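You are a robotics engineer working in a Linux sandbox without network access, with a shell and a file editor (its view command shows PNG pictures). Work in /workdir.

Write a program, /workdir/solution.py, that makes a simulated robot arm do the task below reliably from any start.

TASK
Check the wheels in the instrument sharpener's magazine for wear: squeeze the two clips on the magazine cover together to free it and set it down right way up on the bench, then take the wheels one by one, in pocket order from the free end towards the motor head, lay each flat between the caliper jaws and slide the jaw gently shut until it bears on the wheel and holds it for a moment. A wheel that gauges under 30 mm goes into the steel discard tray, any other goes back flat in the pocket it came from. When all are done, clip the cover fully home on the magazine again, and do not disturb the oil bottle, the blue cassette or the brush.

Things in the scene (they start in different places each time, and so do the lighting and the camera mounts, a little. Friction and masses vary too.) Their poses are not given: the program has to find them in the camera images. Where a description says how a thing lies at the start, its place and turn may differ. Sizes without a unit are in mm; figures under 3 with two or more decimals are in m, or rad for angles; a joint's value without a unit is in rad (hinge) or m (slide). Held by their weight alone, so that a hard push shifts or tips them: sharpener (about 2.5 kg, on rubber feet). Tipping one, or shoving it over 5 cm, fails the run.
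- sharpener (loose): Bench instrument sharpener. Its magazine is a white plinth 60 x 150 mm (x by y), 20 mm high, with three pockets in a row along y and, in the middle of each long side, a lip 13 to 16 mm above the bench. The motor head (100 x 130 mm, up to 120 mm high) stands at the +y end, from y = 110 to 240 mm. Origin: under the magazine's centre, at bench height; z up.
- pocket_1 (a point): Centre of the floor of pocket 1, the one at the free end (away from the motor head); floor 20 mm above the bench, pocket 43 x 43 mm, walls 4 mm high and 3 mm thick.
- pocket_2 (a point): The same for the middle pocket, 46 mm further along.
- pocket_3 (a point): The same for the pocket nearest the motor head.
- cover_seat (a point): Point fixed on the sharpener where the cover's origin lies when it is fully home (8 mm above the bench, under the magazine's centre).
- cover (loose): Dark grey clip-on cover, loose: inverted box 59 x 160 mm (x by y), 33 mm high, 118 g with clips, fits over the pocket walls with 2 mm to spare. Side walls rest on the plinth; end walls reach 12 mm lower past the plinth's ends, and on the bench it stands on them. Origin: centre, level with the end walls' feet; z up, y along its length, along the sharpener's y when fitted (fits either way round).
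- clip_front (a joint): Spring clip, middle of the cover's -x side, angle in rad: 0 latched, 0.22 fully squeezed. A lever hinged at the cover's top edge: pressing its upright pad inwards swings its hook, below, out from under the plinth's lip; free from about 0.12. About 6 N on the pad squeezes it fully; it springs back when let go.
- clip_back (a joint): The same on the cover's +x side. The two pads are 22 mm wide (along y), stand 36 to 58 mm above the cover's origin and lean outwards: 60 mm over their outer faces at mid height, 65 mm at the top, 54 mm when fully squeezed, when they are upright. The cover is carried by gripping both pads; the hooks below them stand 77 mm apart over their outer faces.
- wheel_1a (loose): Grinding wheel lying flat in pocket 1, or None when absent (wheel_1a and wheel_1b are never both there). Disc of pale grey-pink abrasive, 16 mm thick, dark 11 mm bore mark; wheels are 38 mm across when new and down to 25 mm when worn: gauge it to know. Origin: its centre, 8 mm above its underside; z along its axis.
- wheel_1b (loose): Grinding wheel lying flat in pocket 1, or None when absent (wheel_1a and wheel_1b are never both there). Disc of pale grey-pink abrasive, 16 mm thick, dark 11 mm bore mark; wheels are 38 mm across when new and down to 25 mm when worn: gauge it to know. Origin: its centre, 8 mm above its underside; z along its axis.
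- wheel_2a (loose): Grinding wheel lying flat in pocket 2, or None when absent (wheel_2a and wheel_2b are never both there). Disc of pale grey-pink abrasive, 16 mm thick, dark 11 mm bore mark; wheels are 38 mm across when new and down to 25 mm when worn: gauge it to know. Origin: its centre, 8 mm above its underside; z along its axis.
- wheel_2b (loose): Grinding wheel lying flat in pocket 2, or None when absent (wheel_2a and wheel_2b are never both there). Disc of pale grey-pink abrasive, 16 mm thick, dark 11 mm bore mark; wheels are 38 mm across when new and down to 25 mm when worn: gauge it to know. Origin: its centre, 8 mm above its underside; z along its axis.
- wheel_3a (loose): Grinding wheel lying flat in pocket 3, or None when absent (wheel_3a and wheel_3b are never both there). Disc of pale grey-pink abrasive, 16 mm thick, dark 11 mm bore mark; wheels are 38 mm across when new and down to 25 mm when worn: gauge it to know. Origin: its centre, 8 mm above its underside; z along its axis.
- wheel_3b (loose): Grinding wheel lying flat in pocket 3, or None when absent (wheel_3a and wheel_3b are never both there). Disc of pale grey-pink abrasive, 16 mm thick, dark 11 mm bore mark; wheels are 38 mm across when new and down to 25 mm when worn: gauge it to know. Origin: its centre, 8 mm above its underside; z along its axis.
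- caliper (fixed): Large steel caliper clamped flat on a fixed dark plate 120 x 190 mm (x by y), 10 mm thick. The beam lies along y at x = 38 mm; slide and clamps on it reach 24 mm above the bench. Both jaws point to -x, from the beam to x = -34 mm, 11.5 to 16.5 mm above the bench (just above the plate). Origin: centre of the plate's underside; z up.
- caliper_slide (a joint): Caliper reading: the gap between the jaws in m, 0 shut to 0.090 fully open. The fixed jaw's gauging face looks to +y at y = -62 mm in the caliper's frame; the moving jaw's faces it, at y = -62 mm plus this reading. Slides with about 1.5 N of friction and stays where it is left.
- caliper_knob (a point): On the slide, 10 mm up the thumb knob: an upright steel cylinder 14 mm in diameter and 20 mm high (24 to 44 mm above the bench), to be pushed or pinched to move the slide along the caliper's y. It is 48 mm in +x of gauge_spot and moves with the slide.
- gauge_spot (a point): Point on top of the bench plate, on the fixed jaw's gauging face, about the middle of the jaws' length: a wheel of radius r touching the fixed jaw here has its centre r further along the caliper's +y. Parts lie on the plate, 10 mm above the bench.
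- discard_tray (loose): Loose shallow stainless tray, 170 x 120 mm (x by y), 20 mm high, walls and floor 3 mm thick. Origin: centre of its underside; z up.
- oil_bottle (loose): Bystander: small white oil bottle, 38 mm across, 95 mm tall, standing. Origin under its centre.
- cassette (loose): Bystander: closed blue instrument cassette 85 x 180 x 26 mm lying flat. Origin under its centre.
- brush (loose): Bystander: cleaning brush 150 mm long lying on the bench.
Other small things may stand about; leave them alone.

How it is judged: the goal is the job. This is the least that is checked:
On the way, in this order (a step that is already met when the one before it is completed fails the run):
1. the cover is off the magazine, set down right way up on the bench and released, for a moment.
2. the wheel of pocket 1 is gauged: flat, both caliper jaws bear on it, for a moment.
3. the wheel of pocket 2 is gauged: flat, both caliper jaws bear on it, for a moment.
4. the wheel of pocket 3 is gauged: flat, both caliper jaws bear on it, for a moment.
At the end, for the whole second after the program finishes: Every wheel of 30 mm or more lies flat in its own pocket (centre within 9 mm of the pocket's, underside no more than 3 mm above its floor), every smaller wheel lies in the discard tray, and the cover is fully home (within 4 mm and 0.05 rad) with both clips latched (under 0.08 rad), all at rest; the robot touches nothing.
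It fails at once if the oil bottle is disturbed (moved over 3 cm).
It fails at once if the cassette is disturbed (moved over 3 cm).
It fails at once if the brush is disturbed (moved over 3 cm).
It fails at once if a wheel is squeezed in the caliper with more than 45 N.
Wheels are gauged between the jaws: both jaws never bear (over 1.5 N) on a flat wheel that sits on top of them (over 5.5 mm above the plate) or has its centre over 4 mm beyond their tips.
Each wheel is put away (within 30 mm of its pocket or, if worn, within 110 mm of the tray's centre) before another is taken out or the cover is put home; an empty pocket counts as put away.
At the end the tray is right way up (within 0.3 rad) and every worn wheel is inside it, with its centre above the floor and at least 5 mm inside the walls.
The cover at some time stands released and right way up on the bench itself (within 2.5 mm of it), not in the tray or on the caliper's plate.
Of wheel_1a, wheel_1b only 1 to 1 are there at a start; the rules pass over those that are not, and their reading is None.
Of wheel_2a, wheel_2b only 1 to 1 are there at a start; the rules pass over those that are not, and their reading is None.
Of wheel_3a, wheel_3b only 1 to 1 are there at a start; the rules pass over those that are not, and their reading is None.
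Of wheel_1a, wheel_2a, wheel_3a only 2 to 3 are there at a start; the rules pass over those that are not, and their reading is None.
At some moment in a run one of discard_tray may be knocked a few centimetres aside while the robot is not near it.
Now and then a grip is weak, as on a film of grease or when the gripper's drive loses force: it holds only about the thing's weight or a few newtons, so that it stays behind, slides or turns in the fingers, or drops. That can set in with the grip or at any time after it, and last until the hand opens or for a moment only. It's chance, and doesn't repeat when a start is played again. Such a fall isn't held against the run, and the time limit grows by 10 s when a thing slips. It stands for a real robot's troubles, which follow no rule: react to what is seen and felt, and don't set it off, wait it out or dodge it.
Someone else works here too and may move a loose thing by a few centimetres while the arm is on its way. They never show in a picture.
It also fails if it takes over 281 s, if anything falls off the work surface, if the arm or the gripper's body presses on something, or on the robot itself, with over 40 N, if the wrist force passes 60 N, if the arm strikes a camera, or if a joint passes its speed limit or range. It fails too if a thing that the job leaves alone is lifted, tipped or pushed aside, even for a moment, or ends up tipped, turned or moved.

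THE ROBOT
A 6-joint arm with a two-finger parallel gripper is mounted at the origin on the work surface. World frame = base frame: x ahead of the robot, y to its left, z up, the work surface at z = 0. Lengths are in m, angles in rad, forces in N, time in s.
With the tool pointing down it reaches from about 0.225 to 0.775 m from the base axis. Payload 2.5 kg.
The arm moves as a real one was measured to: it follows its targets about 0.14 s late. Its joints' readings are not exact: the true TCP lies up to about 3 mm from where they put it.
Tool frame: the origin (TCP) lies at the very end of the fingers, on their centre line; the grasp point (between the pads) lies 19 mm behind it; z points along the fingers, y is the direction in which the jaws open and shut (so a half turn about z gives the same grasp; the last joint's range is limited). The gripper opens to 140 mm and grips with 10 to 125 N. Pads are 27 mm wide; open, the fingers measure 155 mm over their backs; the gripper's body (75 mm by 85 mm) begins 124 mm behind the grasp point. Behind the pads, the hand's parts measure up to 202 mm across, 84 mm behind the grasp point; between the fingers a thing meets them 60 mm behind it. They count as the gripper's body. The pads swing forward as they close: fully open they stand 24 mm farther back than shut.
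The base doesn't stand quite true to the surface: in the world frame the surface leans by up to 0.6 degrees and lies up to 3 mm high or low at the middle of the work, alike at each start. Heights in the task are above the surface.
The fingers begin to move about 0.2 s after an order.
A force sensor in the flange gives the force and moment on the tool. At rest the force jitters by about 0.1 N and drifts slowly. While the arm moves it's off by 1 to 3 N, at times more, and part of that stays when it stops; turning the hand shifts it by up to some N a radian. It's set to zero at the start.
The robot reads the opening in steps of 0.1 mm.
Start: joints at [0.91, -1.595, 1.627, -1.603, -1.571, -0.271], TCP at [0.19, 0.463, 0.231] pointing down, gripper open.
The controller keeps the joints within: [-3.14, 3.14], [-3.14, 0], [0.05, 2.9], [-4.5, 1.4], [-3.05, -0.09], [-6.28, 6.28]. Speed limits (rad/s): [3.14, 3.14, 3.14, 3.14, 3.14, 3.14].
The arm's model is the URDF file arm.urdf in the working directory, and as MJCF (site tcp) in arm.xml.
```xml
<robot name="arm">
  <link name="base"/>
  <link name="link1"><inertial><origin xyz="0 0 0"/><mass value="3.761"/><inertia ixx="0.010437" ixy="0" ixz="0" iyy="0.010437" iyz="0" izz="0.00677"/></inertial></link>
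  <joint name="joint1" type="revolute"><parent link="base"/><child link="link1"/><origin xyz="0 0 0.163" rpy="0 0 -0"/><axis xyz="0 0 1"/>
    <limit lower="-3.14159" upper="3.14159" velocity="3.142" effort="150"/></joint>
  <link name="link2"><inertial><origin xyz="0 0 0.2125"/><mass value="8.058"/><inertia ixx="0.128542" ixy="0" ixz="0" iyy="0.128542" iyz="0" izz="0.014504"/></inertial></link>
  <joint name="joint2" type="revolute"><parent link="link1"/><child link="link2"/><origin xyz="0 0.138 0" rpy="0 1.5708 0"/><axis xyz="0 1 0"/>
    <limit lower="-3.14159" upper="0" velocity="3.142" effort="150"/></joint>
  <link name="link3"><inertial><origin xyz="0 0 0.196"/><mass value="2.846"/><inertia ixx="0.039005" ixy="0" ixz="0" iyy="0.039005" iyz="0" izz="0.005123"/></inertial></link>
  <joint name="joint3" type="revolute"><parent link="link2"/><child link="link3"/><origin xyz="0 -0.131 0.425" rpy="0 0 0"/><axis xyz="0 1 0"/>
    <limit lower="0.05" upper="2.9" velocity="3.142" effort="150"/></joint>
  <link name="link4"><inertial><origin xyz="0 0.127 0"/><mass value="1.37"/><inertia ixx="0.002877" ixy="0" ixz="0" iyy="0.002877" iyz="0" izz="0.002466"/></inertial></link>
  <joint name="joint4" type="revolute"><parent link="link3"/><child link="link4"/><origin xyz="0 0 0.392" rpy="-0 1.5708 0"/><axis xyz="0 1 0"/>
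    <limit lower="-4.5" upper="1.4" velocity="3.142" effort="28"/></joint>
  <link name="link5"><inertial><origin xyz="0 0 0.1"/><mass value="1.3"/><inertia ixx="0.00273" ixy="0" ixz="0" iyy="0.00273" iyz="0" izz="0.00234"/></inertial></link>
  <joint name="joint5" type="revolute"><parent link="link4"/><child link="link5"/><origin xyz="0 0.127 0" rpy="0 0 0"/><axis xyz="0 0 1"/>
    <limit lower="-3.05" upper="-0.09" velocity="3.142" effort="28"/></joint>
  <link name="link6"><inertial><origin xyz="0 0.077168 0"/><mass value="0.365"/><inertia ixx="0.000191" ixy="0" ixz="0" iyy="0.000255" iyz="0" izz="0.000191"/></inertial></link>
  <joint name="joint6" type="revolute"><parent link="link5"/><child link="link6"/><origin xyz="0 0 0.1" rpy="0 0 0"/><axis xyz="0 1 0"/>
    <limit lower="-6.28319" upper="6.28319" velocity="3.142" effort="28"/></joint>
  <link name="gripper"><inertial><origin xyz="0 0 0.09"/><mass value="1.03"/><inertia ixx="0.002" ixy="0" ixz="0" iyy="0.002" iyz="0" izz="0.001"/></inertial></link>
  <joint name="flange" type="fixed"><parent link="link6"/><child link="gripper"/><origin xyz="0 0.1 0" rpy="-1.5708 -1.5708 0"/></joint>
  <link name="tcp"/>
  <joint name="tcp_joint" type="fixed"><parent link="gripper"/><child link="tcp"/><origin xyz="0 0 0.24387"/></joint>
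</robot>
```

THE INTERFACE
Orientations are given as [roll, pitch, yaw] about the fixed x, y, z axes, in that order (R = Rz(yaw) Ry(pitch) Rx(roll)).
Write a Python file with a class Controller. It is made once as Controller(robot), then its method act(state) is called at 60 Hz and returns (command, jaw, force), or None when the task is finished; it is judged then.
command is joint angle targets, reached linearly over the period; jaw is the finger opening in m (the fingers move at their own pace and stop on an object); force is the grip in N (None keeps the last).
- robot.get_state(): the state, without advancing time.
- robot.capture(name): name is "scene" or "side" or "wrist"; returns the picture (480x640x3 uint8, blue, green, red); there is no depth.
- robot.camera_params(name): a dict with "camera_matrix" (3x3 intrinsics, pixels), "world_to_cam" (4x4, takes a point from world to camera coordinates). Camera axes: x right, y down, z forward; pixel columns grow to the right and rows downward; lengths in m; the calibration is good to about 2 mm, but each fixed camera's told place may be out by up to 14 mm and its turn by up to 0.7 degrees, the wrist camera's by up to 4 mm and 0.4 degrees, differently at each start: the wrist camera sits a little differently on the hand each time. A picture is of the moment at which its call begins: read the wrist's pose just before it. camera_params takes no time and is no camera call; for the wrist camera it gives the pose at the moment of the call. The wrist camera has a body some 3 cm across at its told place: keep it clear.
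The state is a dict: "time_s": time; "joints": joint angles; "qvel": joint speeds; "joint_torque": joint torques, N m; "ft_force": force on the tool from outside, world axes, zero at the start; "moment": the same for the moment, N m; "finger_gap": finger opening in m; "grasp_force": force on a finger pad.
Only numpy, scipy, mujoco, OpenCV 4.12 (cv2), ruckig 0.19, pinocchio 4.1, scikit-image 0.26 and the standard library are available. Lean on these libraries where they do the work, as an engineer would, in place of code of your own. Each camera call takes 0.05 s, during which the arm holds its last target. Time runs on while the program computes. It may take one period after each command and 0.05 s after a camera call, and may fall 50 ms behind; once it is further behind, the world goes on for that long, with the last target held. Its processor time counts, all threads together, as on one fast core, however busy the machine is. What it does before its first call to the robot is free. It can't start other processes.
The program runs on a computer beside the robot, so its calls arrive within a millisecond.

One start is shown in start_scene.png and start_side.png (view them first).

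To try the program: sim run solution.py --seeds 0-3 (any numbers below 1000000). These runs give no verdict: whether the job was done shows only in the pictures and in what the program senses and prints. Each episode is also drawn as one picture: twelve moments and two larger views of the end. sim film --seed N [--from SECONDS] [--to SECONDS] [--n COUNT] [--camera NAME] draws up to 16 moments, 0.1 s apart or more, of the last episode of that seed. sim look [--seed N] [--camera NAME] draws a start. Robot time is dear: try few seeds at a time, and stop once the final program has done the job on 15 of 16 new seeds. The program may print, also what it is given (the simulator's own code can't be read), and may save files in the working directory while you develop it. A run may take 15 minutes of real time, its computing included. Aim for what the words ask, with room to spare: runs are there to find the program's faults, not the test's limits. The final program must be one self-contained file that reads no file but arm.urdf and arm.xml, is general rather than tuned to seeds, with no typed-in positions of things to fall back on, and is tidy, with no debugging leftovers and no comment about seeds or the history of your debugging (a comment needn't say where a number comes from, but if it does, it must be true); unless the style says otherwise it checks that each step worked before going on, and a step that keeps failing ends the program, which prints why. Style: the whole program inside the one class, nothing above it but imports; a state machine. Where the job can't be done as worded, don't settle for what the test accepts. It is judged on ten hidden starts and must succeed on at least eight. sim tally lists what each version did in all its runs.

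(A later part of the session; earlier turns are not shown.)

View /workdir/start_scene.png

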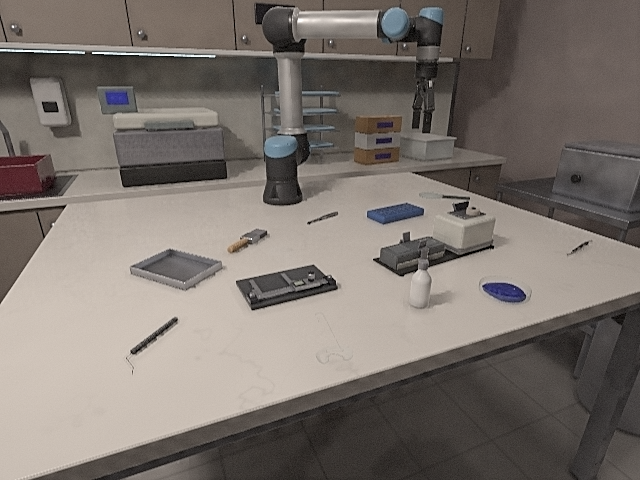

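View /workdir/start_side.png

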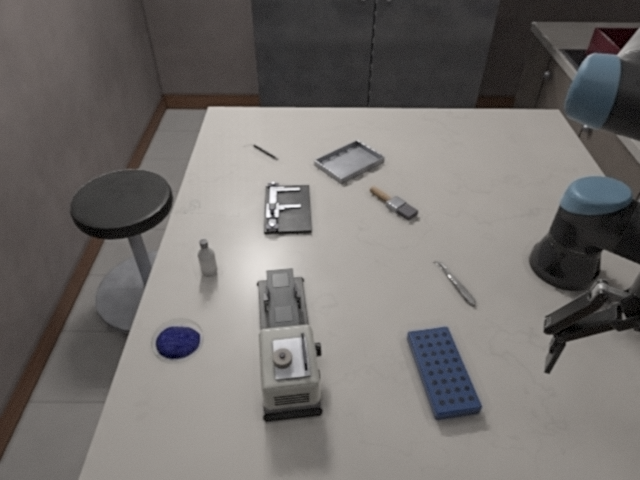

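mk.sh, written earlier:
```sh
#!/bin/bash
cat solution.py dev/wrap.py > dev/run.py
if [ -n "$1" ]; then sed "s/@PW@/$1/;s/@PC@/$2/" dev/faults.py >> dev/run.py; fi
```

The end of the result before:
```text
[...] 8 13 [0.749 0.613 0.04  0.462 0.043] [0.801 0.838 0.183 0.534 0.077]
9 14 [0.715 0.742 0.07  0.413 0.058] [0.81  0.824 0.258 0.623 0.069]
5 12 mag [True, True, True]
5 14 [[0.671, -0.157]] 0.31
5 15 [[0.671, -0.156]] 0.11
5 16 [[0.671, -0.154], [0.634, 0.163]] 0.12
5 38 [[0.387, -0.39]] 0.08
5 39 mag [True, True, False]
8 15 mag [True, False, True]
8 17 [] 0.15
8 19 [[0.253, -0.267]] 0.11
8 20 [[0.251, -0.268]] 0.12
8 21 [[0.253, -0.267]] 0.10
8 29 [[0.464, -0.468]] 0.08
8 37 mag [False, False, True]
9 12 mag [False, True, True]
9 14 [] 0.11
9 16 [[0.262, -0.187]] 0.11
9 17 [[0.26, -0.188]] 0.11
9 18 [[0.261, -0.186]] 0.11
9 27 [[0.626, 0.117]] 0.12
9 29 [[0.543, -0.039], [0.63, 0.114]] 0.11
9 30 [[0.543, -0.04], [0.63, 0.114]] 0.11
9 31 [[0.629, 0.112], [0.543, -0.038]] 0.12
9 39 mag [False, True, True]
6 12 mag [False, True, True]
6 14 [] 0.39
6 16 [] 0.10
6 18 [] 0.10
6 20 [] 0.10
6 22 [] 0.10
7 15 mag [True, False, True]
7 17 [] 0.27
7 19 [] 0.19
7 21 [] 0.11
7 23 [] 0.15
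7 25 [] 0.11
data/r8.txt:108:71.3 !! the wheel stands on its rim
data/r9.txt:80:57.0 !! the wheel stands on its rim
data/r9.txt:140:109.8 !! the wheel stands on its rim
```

```bash
cd /workdir && dev/mk.sh && time sim run dev/run.py --seeds 6-9
```

```text
seed 6: ran (113.73 s, 4.38 s of it while the program computed)
  peaks (forces smoothed over 0.04 s; joint_speed as a share of its limit): {'wrist_N': 21.74, 'joint_speed': 0.61}; upsets: ['discard_tray knocked at 8.6 s']
  printed:
    wheels in pockets [2, 3]
    wheel 2 gauges 34.1 mm: good
    wheel 3 gauges 38.1 mm: good
    112.0 s: job done
    saved 10 pics 31 wall in looks 14 total 195
seed 7: ran (145.98 s, 3.78 s of it while the program computed)
  peaks (forces smoothed over 0.04 s; joint_speed as a share of its limit): {'wrist_N': 17.24, 'joint_speed': 0.6}; upsets: ['discard_tray knocked at 13.7 s']
  printed:
    wheels in pockets [1, 2, 3]
    wheel 1 gauges 36.2 mm: good
    wheel 2 gauges 27.1 mm: worn
    wheel 3 gauges 38.2 mm: good
    144.3 s: job done
    saved 12 pics 39 wall in looks 16 total 265
seed 8: ran (115.11 s, 2.42 s of it while the program computed)
  peaks (forces smoothed over 0.04 s; joint_speed as a share of its limit): {'wrist_N': 11.59, 'joint_speed': 0.59}; upsets: ['discard_tray knocked at 27.4 s', 'discard_tray was moved 16 mm at 39.7 s']
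  printed:
    wheels in pockets [1, 2]
    wheel 1 gauges 25.9 mm: worn
    wheel 2 gauges 26.9 mm: worn
    113.7 s: job done
    saved 11 pics 32 wall in looks 14 total 211
seed 9: ran (154.07 s, 4.11 s of it while the program computed)
  peaks (forces smoothed over 0.04 s; joint_speed as a share of its limit): {'wrist_N': 16.24, 'joint_speed': 0.6}; upsets: ['discard_tray knocked at 46.0 s', 'discard_tray was moved 22 mm at 61.4 s']
  printed:
    wheels in pockets [1, 2, 3]
    wheel 1 gauges 25.9 mm: worn
    wheel 2 gauges 26.9 mm: worn
    wheel 3 gauges 24.9 mm: worn
    152.5 s: job done
    saved 13 pics 39 wall in looks 16 total 284
seed 6 drawn, picture: /workdir/pics/film_24_6.png
seed 7 drawn, picture: /workdir/pics/film_24_7.png
seed 8 drawn, picture: /workdir/pics/film_24_8.png
seed 9 drawn, picture: /workdir/pics/film_24_9.png
4 run

real	4m51.983s
user	0m0.038s
sys	0m0.018s
```

View /workdir/pics/film_24_6.png

```bash
cd /workdir && for k in 10 11 12 13; do echo == $k; grep -E 'fit (frame|sharpener|tray|cover|held|base|magazine|slide)' data/r$k.txt | awk '{n[$3]=n[$3]" "$4} END{for(k in n) print k, n[k]}'; done; cat data/r10.txt | cut -c1-170
```

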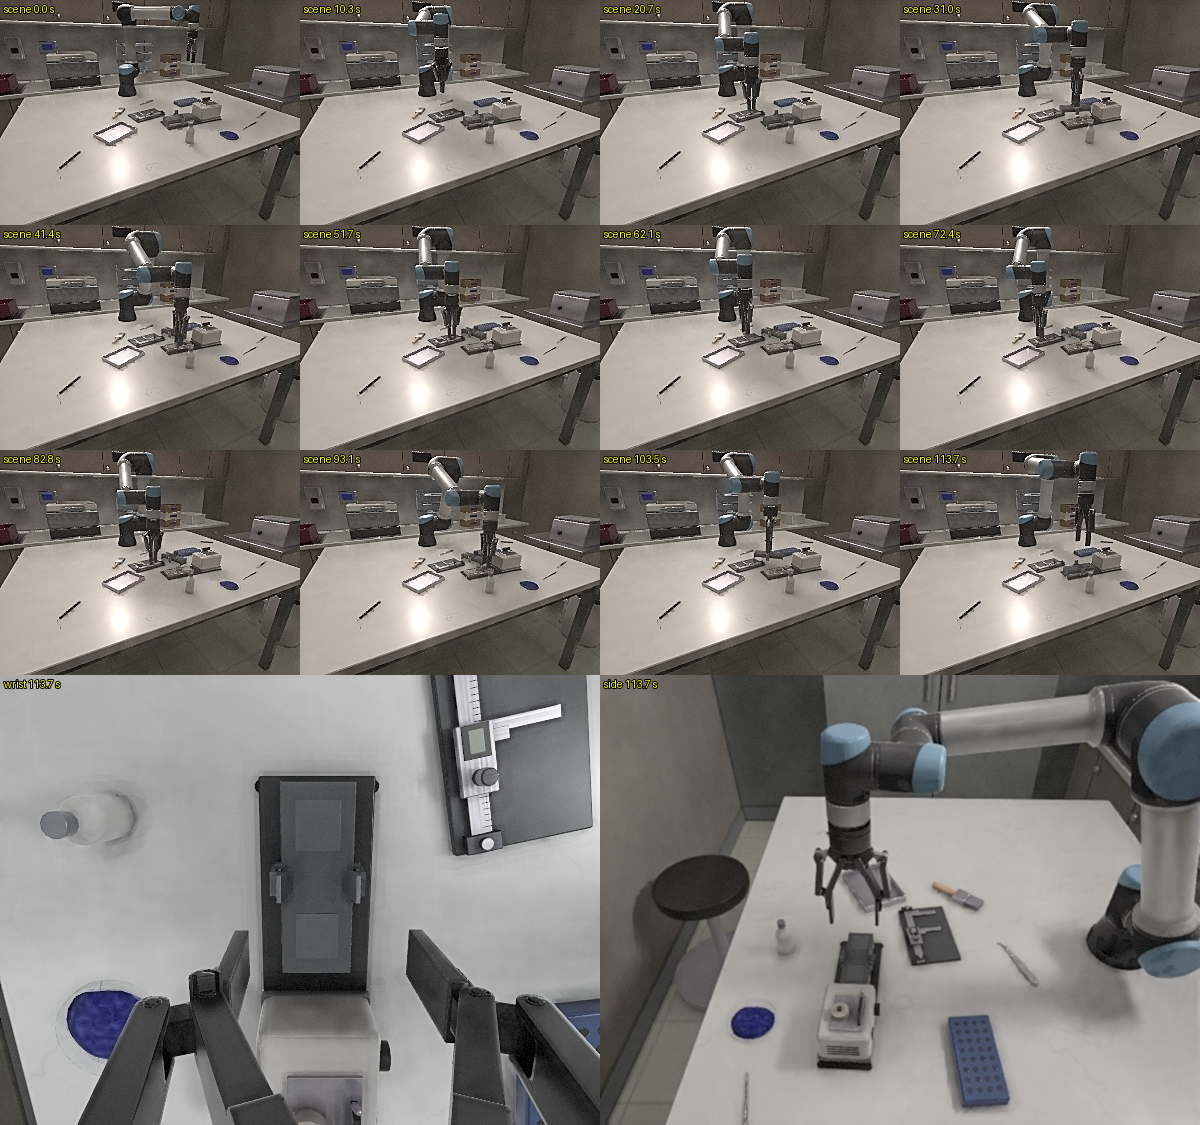

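```text
== 10
base  1.00 0.89 1.00
magazine  0.98 1.00 0.80 0.94
frame  0.94 0.28 0.56 0.31 1.00 0.96 0.96 0.95 0.96 0.92 0.88 0.96 0.90 0.88
held  0.94 0.94 0.94 0.47 0.67 0.94 0.44 0.67 0.67 0.70 0.33 0.72
sharpener  0.84 0.37 0.53 0.40 0.85
cover  0.87 0.96 0.96 0.98 0.98 0.56 0.93 0.93 0.93 0.93 0.93 0.93 0.91 0.91 0.91 0.91 0.91 0.91 0.89 1.00 1.00 1.00 1.00 0.56
slide  1.00 1.00 1.00 1.00 1.00 1.00 0.91 1.00 1.00 0.91 1.00
tray  0.26 0.51 0.26 0.49 0.52
== 11
base  1.00 0.92 1.00
magazine  1.00 1.00
frame  0.87 0.32 0.58 0.39 0.96 0.95 0.97 0.95 0.99 0.90 0.84 1.00 0.92 0.84
held  0.98 1.00 1.00 1.00 0.70 1.00 1.00 1.00 1.00 0.44 0.80 1.00
sharpener  0.76 0.69 0.21 0.39 0.63
cover  0.96 0.98 0.98 0.98 0.98 0.56 0.94 0.94 0.94 0.94 0.94 0.95 0.91 0.88 0.92 0.88 0.86 0.88 1.00 1.00 1.00 1.00 1.00 0.57
slide  1.00 1.00 1.00 1.00 1.00 1.00 0.93 1.00 1.00 0.91 1.00
tray  0.29 0.30 0.59 0.26 0.49 0.07 0.78 0.53 0.40 0.24 0.57 0.47 0.44 0.40 0.24 0.60 0.45 0.43 0.07 0.30 0.50 0.50 0.19 0.16 0.47 0.45 0.49 0.37 0.26 0.10
== 12
base  1.00 0.83 1.00
magazine  0.69 0.69 0.35 0.31 0.23 0.82 0.79 0.79 0.08 0.05 0.33 0.92
frame  0.78 0.40 0.19 0.44 0.98 0.96 0.96 0.95 0.97 0.90 0.88 0.96 0.92 0.92 0.97 0.90 0.88
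held  0.75 0.75 0.75 0.75 0.85 0.75 0.95 0.95 0.95 0.95 0.90 0.95
sharpener  0.74 0.49 0.35 0.32 0.86
cover  0.87 1.00 1.00 1.00 1.00 0.56 0.28 0.74 0.39 0.28 0.11 0.85 0.81 0.85 0.81 0.48 0.69 0.69 0.26 0.20 0.43 0.85 0.85 0.85 0.80 0.78 0.78 0.78 0.45 0.13 0.39 1.00 1.00 1.00 1.00 0.56
slide  1.00 1.00 1.00 1.00 0.96 1.00 1.00 0.96 1.00 1.00 0.96 1.00
tray  0.52 0.39 0.44 0.50 0.60 0.03 0.50 0.29 0.73 0.18 0.54 0.85 0.55 0.40 0.57 0.87
== 13
base  0.96 0.87 1.00
magazine  0.73 0.73 0.35 0.23 0.02 0.71 0.71 0.42 0.23 0.02
frame  0.77 0.13 0.56 0.34 0.91 1.00 1.00 0.98 1.00 0.92 0.92 1.00 0.92 0.92 1.00 0.92 0.92
held  0.85 0.88 0.88 0.88 0.86 0.89 0.80 0.80 0.85 0.75 0.61 0.86
sharpener  0.82 0.46 0.29 0.43 0.83
cover  0.76 0.76 0.45 0.54 0.49 0.91 0.91 0.91 0.90 0.61 0.89 0.95 0.97 0.97 0.78 0.97 0.92 0.98 0.98 0.98 0.74 0.98 0.89 0.81 0.85 0.80 0.80 0.56
slide  1.00 1.00 1.00 1.00 1.00 1.00 0.93 1.00 1.00 0.93 1.00 1.00 0.93 0.93 1.00
tray  0.55 0.55 0.58 0.23 0.34 0.03 0.60 0.25 0.38 0.25 0.65 0.65 0.50 0.47 0.33 0.61 0.57 0.59 0.31 0.27 0.57 0.34 0.51 0.45 0.36 0.63 0.46 0.55 0.44 0.33 0.64 0.45 0.60 0.32 0.34 0.53 0.51 0.54 0.47 0.23
0.0 >> survey None
1.9   pic 0
3.5   pic 1
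5.3   pic 2
5.3     fit frame 0.94 [ 0.4661 -0.0382 -0.0014  0.      0.      0.1564  0.    ] d [-0.8953  0.7855 -1.3749] 
5.3     fit frame 0.28 [ 0.4677 -0.0526 -0.0043  0.      0.      0.1562  0.    ] d [-2.2886  1.429  -4.3487] 
5.3     fit frame 0.56 [ 0.4601  0.0003 -0.0013  0.      0.      0.1555  0.    ] d [-0.8894  3.2812 -1.2794] 
5.3     fit frame 0.31 [ 0.6093 -0.2607 -0.0006  0.      0.      0.446   0.    ] d [-1.6628 -2.6735 -0.5804] 
5.3     fit sharpener 0.84 [ 0.6348  0.075  -0.0015  0.      0.      6.2254  0.    ] d [-0.1987  3.0415 -1.5142] 
5.3     fit sharpener 0.37 [0.6356 0.0895 0.0002 0.     0.     3.0843 0.    ] d [ 0.5805 -3.5278  0.2271] 
5.3     fit sharpener 0.53 [0.3929 0.3012 0.0036 0.     0.     0.0635 0.    ] d [0.8814 1.229  3.5667] 
5.3     fit sharpener 0.40 [0.6339 0.0604 0.0001 0.     0.     6.2246 0.    ] d [1.8988 0.3875 0.0903] 
5.3     fit tray 0.26 [ 0.4028  0.3154 -0.0022  0.      0.      1.5778  0.    ] d [-1.2069  0.3716 -2.2257] 
5.3     fit tray 0.51 [ 0.6124 -0.2605  0.0022  0.      0.      2.0166  0.    ] d [-1.6134  0.4723  2.1845] 
5.3     fit tray 0.26 [ 0.403   0.3016 -0.0011  0.      0.      1.5912  0.    ] d [-0.9781  1.6481 -1.0901] 
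5.3     fit tray 0.49 [ 0.6091 -0.2537  0.0027  0.      0.      2.016   0.    ] d [ 1.149  -4.7103  2.7462] 
5.3 >> calibrate None
9.9   pic 3
11.0   pic 4
12.8   pic 5
14.7   pic 6
14.7     fit frame 1.00 [ 0.4683 -0.0389 -0.0009  0.0008 -0.0003  0.1574  0.    ] d [ 2.2222 -0.6458  0.4641] [-0.0003 -0.002  -0.0003 -0.0007  0.0009  0.0007]
14.7     fit frame 0.96 [ 0.4683 -0.0389 -0.0009  0.0008 -0.0003  0.1571  0.    ] d [-0.0206 -0.0083 -0.0239] 
14.7     fit slide 1.00 [ 0.4683 -0.0389 -0.0009  0.0008 -0.0003  0.1571  0.029 ] d [0. 0. 0.] 
14.7     fit slide 1.00 [ 0.4683 -0.0389 -0.0009  0.0008 -0.0003  0.1571  0.029 ] d [0. 0. 0.] 
18.2   touch True left 8.13 [0.4229 0.0247 0.0093] gf 9.5
18.2     fit sharpener 0.85 [ 0.6364  0.0747 -0.0007  0.0008 -0.0001 -0.0584  0.    ] d [ 1.616  -0.3306  0.    ] 
18.2     fit tray 0.52 [ 0.6107 -0.2588 -0.0009 -0.0005 -0.0007 -4.2673  0.    ] d [-1.6503  1.6794  0.    ] 
18.2 >> open_caliper None
19.9   pic 7
19.9     fit frame 0.96 [ 0.4681 -0.0389 -0.0005  0.0008 -0.0003  0.158   0.029 ] d [-0.2052  0.0068  0.3146] 
19.9     fit slide 1.00 [ 0.4681 -0.0389 -0.0005  0.0008 -0.0003  0.158   0.029 ] d [0. 0. 0.] 
19.9     fit slide 1.00 [ 0.4681 -0.0389 -0.0005  0.0008 -0.0003  0.158   0.029 ] d [0. 0. 0.] 
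21.6   touch False left 0.07 [ 0.5044 -0.0238  0.0303] gf 0.0
22.7   touch False left 0.26 [0.5    0.0037 0.0302] gf 0.8
23.2   pic 8
23.2     fit frame 0.95 [ 0.4681 -0.0389 -0.0003  0.0008 -0.0003  0.1572  0.029 ] d [-0.2067 -0.0015  0.4848] 
23.2     fit slide 1.00 [ 0.4681 -0.0389 -0.0003  0.0008 -0.0003  0.1572  0.0517] d [0. 0. 0.] 
23.2 >> grip_cover None
25.6   pic 9
25.6     fit cover 0.87 [ 0.6361  0.0746  0.0073  0.0008 -0.0001 -0.0553  0.    ] d [-0.3278 -0.1059  0.    ] 
25.6     fit cover 0.96 [ 0.6365  0.0743  0.0088 -0.0013 -0.0102 -0.0555  0.    ] d [ 0.4238 -0.3269  1.4234] 
25.6     fit cover 0.96 [ 0.6365  0.0743  0.0087 -0.0008 -0.0098 -0.0556  0.    ] d [ 0.4058 -0.3097  8.3606] 
25.6     fit cover 0.98 [ 0.6365  0.0742  0.0088 -0.0018 -0.0106 -0.0555  0.    ] d [ 0.4386 -0.3433 -5.5221] 
25.6     fit cover 0.98 [ 0.6365  0.0742  0.0088 -0.0025 -0.0104 -0.0555  0.    ] d [ 0.4289 -0.3657  1.4841] 
25.6     fit cover 0.56 [ 0.6368  0.0722  0.0109  0.0443 -0.0187 -0.0596  0.    ] d [ 0.7577 -2.4276  3.5386] 
25.6     fit base 1.00 [ 0.6364  0.0742 -0.0007  0.0008 -0.0001 -0.0562  0.    ] d [-0.0267 -0.4853  0.    ] 
27.5   touch False left 0.05 [0.636  0.0746 0.0459] gf 0.0
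29.5   touch False left 0.20 [0.636  0.0746 0.0607] gf 29.9
29.5 >> park_cover None
33.1   pic 10
33.1     fit held 0.94 [ 0.4696  0.147   0.0244  0.0004  0.0007 -1.2807  0.    ] d [-0.418  -0.0115  0.    ] 
33.1     fit held 0.94 [ 0.4696  0.1465  0.0247  0.0005 -0.0122 -1.2809  0.    ] d [ 0.0273 -0.4186  0.2917] 
33.1     fit held 0.94 [ 0.4696  0.1466  0.0245  0.0006 -0.0098 -1.2809  0.    ] d [ 0.0303 -0.3385  7.1821] 
33.1     fit held 0.47 [ 0.4712  0.1464  0.0275  0.0561 -0.0158 -1.2921  0.    ] d [ 1.6312 -0.589  -3.913 ] 
33.1     fit held 0.67 [ 0.4711  0.1474  0.0233 -0.0256 -0.0065 -1.2762  0.    ] d [ 1.5303  0.4515 -1.1117] 
33.1     fit held 0.94 [ 0.4696  0.1465  0.0246  0.0012 -0.0127 -1.281   0.    ] d [ 0.0449 -0.4267  0.2726] 
35.3   touch True left 7.93 [0.4709 0.147  0.0388] gf 30.3
35.3   release gap 51.6 gf 30.26
36.9   pic 11
36.9     fit cover 0.93 [ 0.4701  0.147  -0.0007  0.0004  0.0007 -1.2787  0.    ] d [0.0557 0.0397 0.    ] 
36.9     fit cover 0.93 [ 0.4702  0.1467 -0.0006  0.0035 -0.0119 -1.2789  0.    ] d [ 0.1335 -0.3659  0.1377] 
36.9     fit cover 0.93 [ 0.4702  0.1467 -0.0006  0.0037 -0.0117 -1.279   0.    ] d [ 0.1393 -0.3627  7.1123] 
36.9     fit cover 0.93 [ 0.4702  0.1467 -0.0005  0.0032 -0.0122 -1.279   0.    ] d [ 0.1279 -0.3727 -6.832 ] 
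36.9     fit cover 0.93 [ 0.4702  0.1467 -0.0005  0.0025 -0.0116 -1.2789  0.    ] d [ 0.1029 -0.3655  0.1786] 
36.9     fit cover 0.93 [ 0.4702  0.1467 -0.0006  0.0041 -0.0114 -1.279   0.    ] d [ 0.1439 -0.3448  0.11  ] 
36.9 >> check_magazine None
38.6   pic 12
38.6     fit magazine 0.98 [ 0.6363  0.0742 -0.0007  0.0008 -0.0001 -0.0562  0.    ] d [-0.1176 -0.5239  0.    ] 
38.6     fit bore 1.00 [0.6368 0.0727 0.0193 0.     0.     0.     0.    ] d [-0.7044 -0.2355  0.    ] 
38.6     fit bore 1.00 [0.64   0.1205 0.0194 0.     0.     0.     0.    ] d [-0.1018  0.4356  0.    ] 
38.6 >> grip_wheel 1
39.4   pic 13
39.4     fit bore 0.90 [0.6366 0.0728 0.0193 0.     0.     0.     0.    ] d [ 0.2663 -0.1869  0.    ] 
41.1   touch False left 0.06 [0.6366 0.0728 0.0259] gf 0.0
41.6 >> lay_wheel 1
45.7   touch True left 4.52 [ 0.4649 -0.0791  0.0162] gf 20.4
45.7   release gap 32.2 gf 20.38
46.1 >> gauge 1
48.4   pic 14
48.4     fit frame 0.96 [ 0.4681 -0.0388 -0.0002  0.0008 -0.0003  0.1578  0.0517] d [-0.2007  0.0873  0.5421] 
48.4     fit slide 1.00 [ 0.4681 -0.0388 -0.0002  0.0008 -0.0003  0.1578  0.0516] d [0. 0. 0.] 
48.4     fit bore 1.00 [ 0.4652 -0.0794  0.0092  0.      0.      0.      0.    ] d [-0.5375  0.7694  0.    ] 
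50.2   touch False left 0.06 [ 0.5008 -0.0014  0.0303] gf 0.0
51.8   touch False left 0.29 [ 0.5041 -0.0215  0.0303] gf 0.8
53.2   touch True left 5.53 [ 0.5045 -0.0242  0.0302] gf 3.7
54.0   pic 15
54.0     fit frame 0.92 [ 0.4681 -0.0389 -0.0004  0.0008 -0.0003  0.1566  0.0516] d [-0.2721 -0.077   0.3337] 
54.0     fit slide 0.91 [ 0.4681 -0.0389 -0.0004  0.0008 -0.0003  0.1566  0.0341] d [0. 0. 0.] 
54.0     fit bore 0.90 [ 0.4658 -0.0848  0.0092  0.      0.      0.      0.    ] d [-0.5851  0.6129  0.    ] 
55.7   touch False left 0.29 [0.5    0.0036 0.0302] gf 0.8
56.2   pic 16
56.2     fit frame 0.88 [ 0.4681 -0.0388 -0.0004  0.0008 -0.0003  0.1574  0.0341] d [-0.2208  0.0569  0.4244] 
56.2     fit slide 1.00 [ 0.4681 -0.0388 -0.0004  0.0008 -0.0003  0.1574  0.0516] d [0. 0. 0.] 
56.2 >> grip_wheel 1
58.9   pic 17
58.9     fit bore 1.00 [ 0.4656 -0.0841  0.0092  0.      0.      0.      0.    ] d [-0.2435 -0.5497  0.    ] 
60.5   touch False left 0.03 [ 0.4656 -0.0841  0.0157] gf 0.0
61.1 >> return_wheel 1
63.4   pic 18
63.4     fit magazine 1.00 [ 0.6362  0.0745 -0.0007  0.0008 -0.0001 -0.0578  0.    ] d [-0.0805  0.2927  0.    ] 
65.8   touch True left 3.56 [0.6366 0.0741 0.0254] gf 20.0
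65.8   release gap 32.2 gf 20.02
67.0   pic 19
67.0     fit bore 1.00 [0.6364 0.074  0.0193 0.     0.     0.     0.    ] d [ 0.1432 -0.1849  0.    ] 
67.0 >> grip_wheel 2
67.9   pic 20
67.9     fit bore 0.90 [0.6398 0.1205 0.0194 0.     0.     0.     0.    ] d [-0.3275  0.3575  0.    ] 
69.5   touch False left 0.05 [0.6397 0.1205 0.0259] gf 0.0
70.1 >> lay_wheel 2
74.2   touch True left 4.75 [ 0.4646 -0.0771  0.0164] gf 20.3
74.2   release gap 36.2 gf 20.27
74.7 >> gauge 2
77.0   pic 21
77.0     fit frame 0.96 [ 0.4681 -0.0388 -0.0002  0.0008 -0.0003  0.1578  0.0516] d [-0.1977  0.0847  0.55  ] 
77.0     fit slide 1.00 [ 0.4681 -0.0388 -0.0002  0.0008 -0.0003  0.1578  0.0516] d [0. 0. 0.] 
77.0     fit bore 1.00 [ 0.4648 -0.0774  0.0092  0.      0.      0.      0.    ] d [-0.6372 -0.3672  0.    ] 
78.8   touch False left 0.05 [ 0.5008 -0.0014  0.0303] gf 0.0
80.2   touch False left 0.30 [ 0.5034 -0.0176  0.0302] gf 0.8
81.5   touch True left 5.58 [ 0.5039 -0.0202  0.0302] gf 3.8
82.3   pic 22
82.3     fit frame 0.90 [ 0.4681 -0.0389 -0.0004  0.0008 -0.0003  0.1565  0.0516] d [-0.2635 -0.084   0.4069] 
82.3     fit slide 0.91 [ 0.4681 -0.0389 -0.0004  0.0008 -0.0003  0.1565  0.0381] d [0. 0. 0.] 
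82.3     fit bore 0.90 [ 0.4654 -0.0828  0.0092  0.      0.      0.      0.    ] d [-0.5783  0.5393  0.    ] 
84.0   touch False left 0.25 [0.5    0.0037 0.0303] gf 0.8
84.4   pic 23
84.4     fit frame 0.88 [ 0.4681 -0.0388 -0.0004  0.0008 -0.0003  0.1574  0.0381] d [-0.2196  0.0676  0.4178] 
84.4     fit slide 1.00 [ 0.4681 -0.0388 -0.0004  0.0008 -0.0003  0.1574  0.0516] d [0. 0. 0.] 
84.4 >> grip_wheel 2
87.1   pic 24
87.1     fit bore 1.00 [ 0.4652 -0.0822  0.0092  0.      0.      0.      0.    ] d [-0.2486 -0.5383  0.    ] 
88.8   touch False left 0.05 [ 0.4652 -0.0822  0.0157] gf 0.0
89.3 >> return_wheel 2
91.8   pic 25
91.8     fit magazine 0.80 [ 0.6362  0.0741 -0.0007  0.0008 -0.0001 -0.0562  0.    ] d [-0.1353 -0.114   0.    ] 
94.2   touch True left 3.41 [0.6392 0.1201 0.0253] gf 20.1
94.2   release gap 36.2 gf 20.08
95.4   pic 26
95.4     fit bore 0.90 [0.6391 0.1199 0.0194 0.     0.     0.     0.    ] d [ 0.1834 -0.1958  0.    ] 
95.4 >> check_magazine None
96.3   pic 27
96.3     fit magazine 0.94 [ 0.6363  0.0742 -0.0007  0.0008 -0.0001 -0.0559  0.    ] d [0.0067 0.0556 0.    ] 
96.3     fit bore 1.00 [0.6368 0.0739 0.0193 0.     0.     0.     0.    ] d [ 0.4578 -0.3145  0.    ] 
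96.3     fit bore 1.00 [0.6393 0.12   0.0194 0.     0.     0.     0.    ] d [ 0.3902 -0.1697  0.    ] 
96.3 >> grip_cover None
97.9   pic 28
97.9     fit cover 0.91 [ 0.4701  0.147  -0.0007  0.0004  0.0007 -1.2788  0.    ] d [ 0.0825 -0.0005  0.    ] 
97.9     fit cover 0.91 [ 0.4702  0.1469 -0.0007  0.002  -0.0039 -1.2789  0.    ] d [ 0.0673 -0.1259  0.0306] 
97.9     fit cover 0.91 [ 0.4702  0.1469 -0.0007  0.0025 -0.0035 -1.279   0.    ] d [ 0.0821 -0.1122  6.9773] 
97.9     fit cover 0.91 [ 0.4702  0.1469 -0.0007  0.0016 -0.0041 -1.2789  0.    ] d [ 0.0603 -0.1307 -6.9385] 
97.9     fit cover 0.91 [ 0.4702  0.1469 -0.0007  0.0015 -0.0039 -1.2789  0.    ] d [ 0.0485 -0.1356  0.0533] 
97.9     fit cover 0.91 [ 0.4702  0.147  -0.0007  0.0029 -0.0027 -1.279   0.    ] d [ 0.0785 -0.0796 -0.0237] 
100.0   touch False left 0.04 [0.4701 0.147  0.0378] gf 0.0
101.9   touch False left 0.17 [0.47   0.147  0.0526] gf 30.0
101.9 >> fit_cover None
104.8   pic 29
104.8     fit base 0.89 [ 0.6365  0.0742 -0.0007  0.0008 -0.0001 -0.057   0.    ] d [ 0.2027 -0.0392  0.    ] 
104.8     fit held 0.44 [ 0.6359  0.074   0.0473  0.0008 -0.0001 -0.0545  0.    ] d [-0.3967 -0.2533  0.    ] 
104.8     fit held 0.67 [ 0.6365  0.0738  0.0481  0.0034 -0.0162 -0.0551  0.    ] d [ 0.5652 -0.1727  0.7788] 
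104.8     fit held 0.67 [ 0.6364  0.0738  0.0479  0.0034 -0.0132 -0.0549  0.    ] d [ 0.4532 -0.1188  7.5835] 
104.8     fit held 0.70 [ 0.636   0.0684  0.0578 -0.0679 -0.0042 -0.0699  0.    ] d [ 0.0917 -5.5629  3.4425] 
104.8     fit held 0.33 [ 0.636   0.0753  0.0468 -0.0253 -0.0059 -0.0504  0.    ] d [ 0.1379  1.3633 -0.5272] 
104.8     fit held 0.72 [ 0.6365  0.0738  0.0481  0.0053 -0.017  -0.0553  0.    ] d [ 0.5932 -0.1144  0.7828] 
108.2   touch True left 4.72 [0.637  0.0744 0.0475] gf 30.3
108.2   release gap 51.6 gf 30.29
108.7 >> check_cover None
109.3   release gap 61.6 gf 2.04
110.9   pic 30
110.9     fit cover 0.89 [ 0.6366  0.0744  0.0073  0.0008 -0.0001 -0.0558  0.    ] d [0.2666 0.1842 0.    ] 
110.9     fit cover 1.00 [ 0.6368  0.0742  0.0087  0.0009 -0.0033 -0.056   0.    ] d [ 0.2353 -0.2152  1.3211] 
110.9     fit cover 1.00 [ 0.6368  0.0742  0.0086  0.0014 -0.0033 -0.056   0.    ] d [ 0.2311 -0.199   8.2629] 
110.9     fit cover 1.00 [ 0.6368  0.0742  0.0087  0.0003 -0.0035 -0.056   0.    ] d [ 0.2483 -0.2319 -5.6162] 
110.9     fit cover 1.00 [ 0.6368  0.0742  0.0087 -0.0004 -0.0035 -0.0559  0.    ] d [ 0.2488 -0.2525  1.3958] 
110.9     fit cover 0.56 [ 0.6371  0.0722  0.0108  0.047  -0.0111 -0.06    0.    ] d [ 0.5246 -2.2666  3.5029] 
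110.9     fit base 1.00 [ 0.6364  0.0742 -0.0007  0.0008 -0.0001 -0.0565  0.    ] d [ 0.0655 -0.088   0.    ]
```

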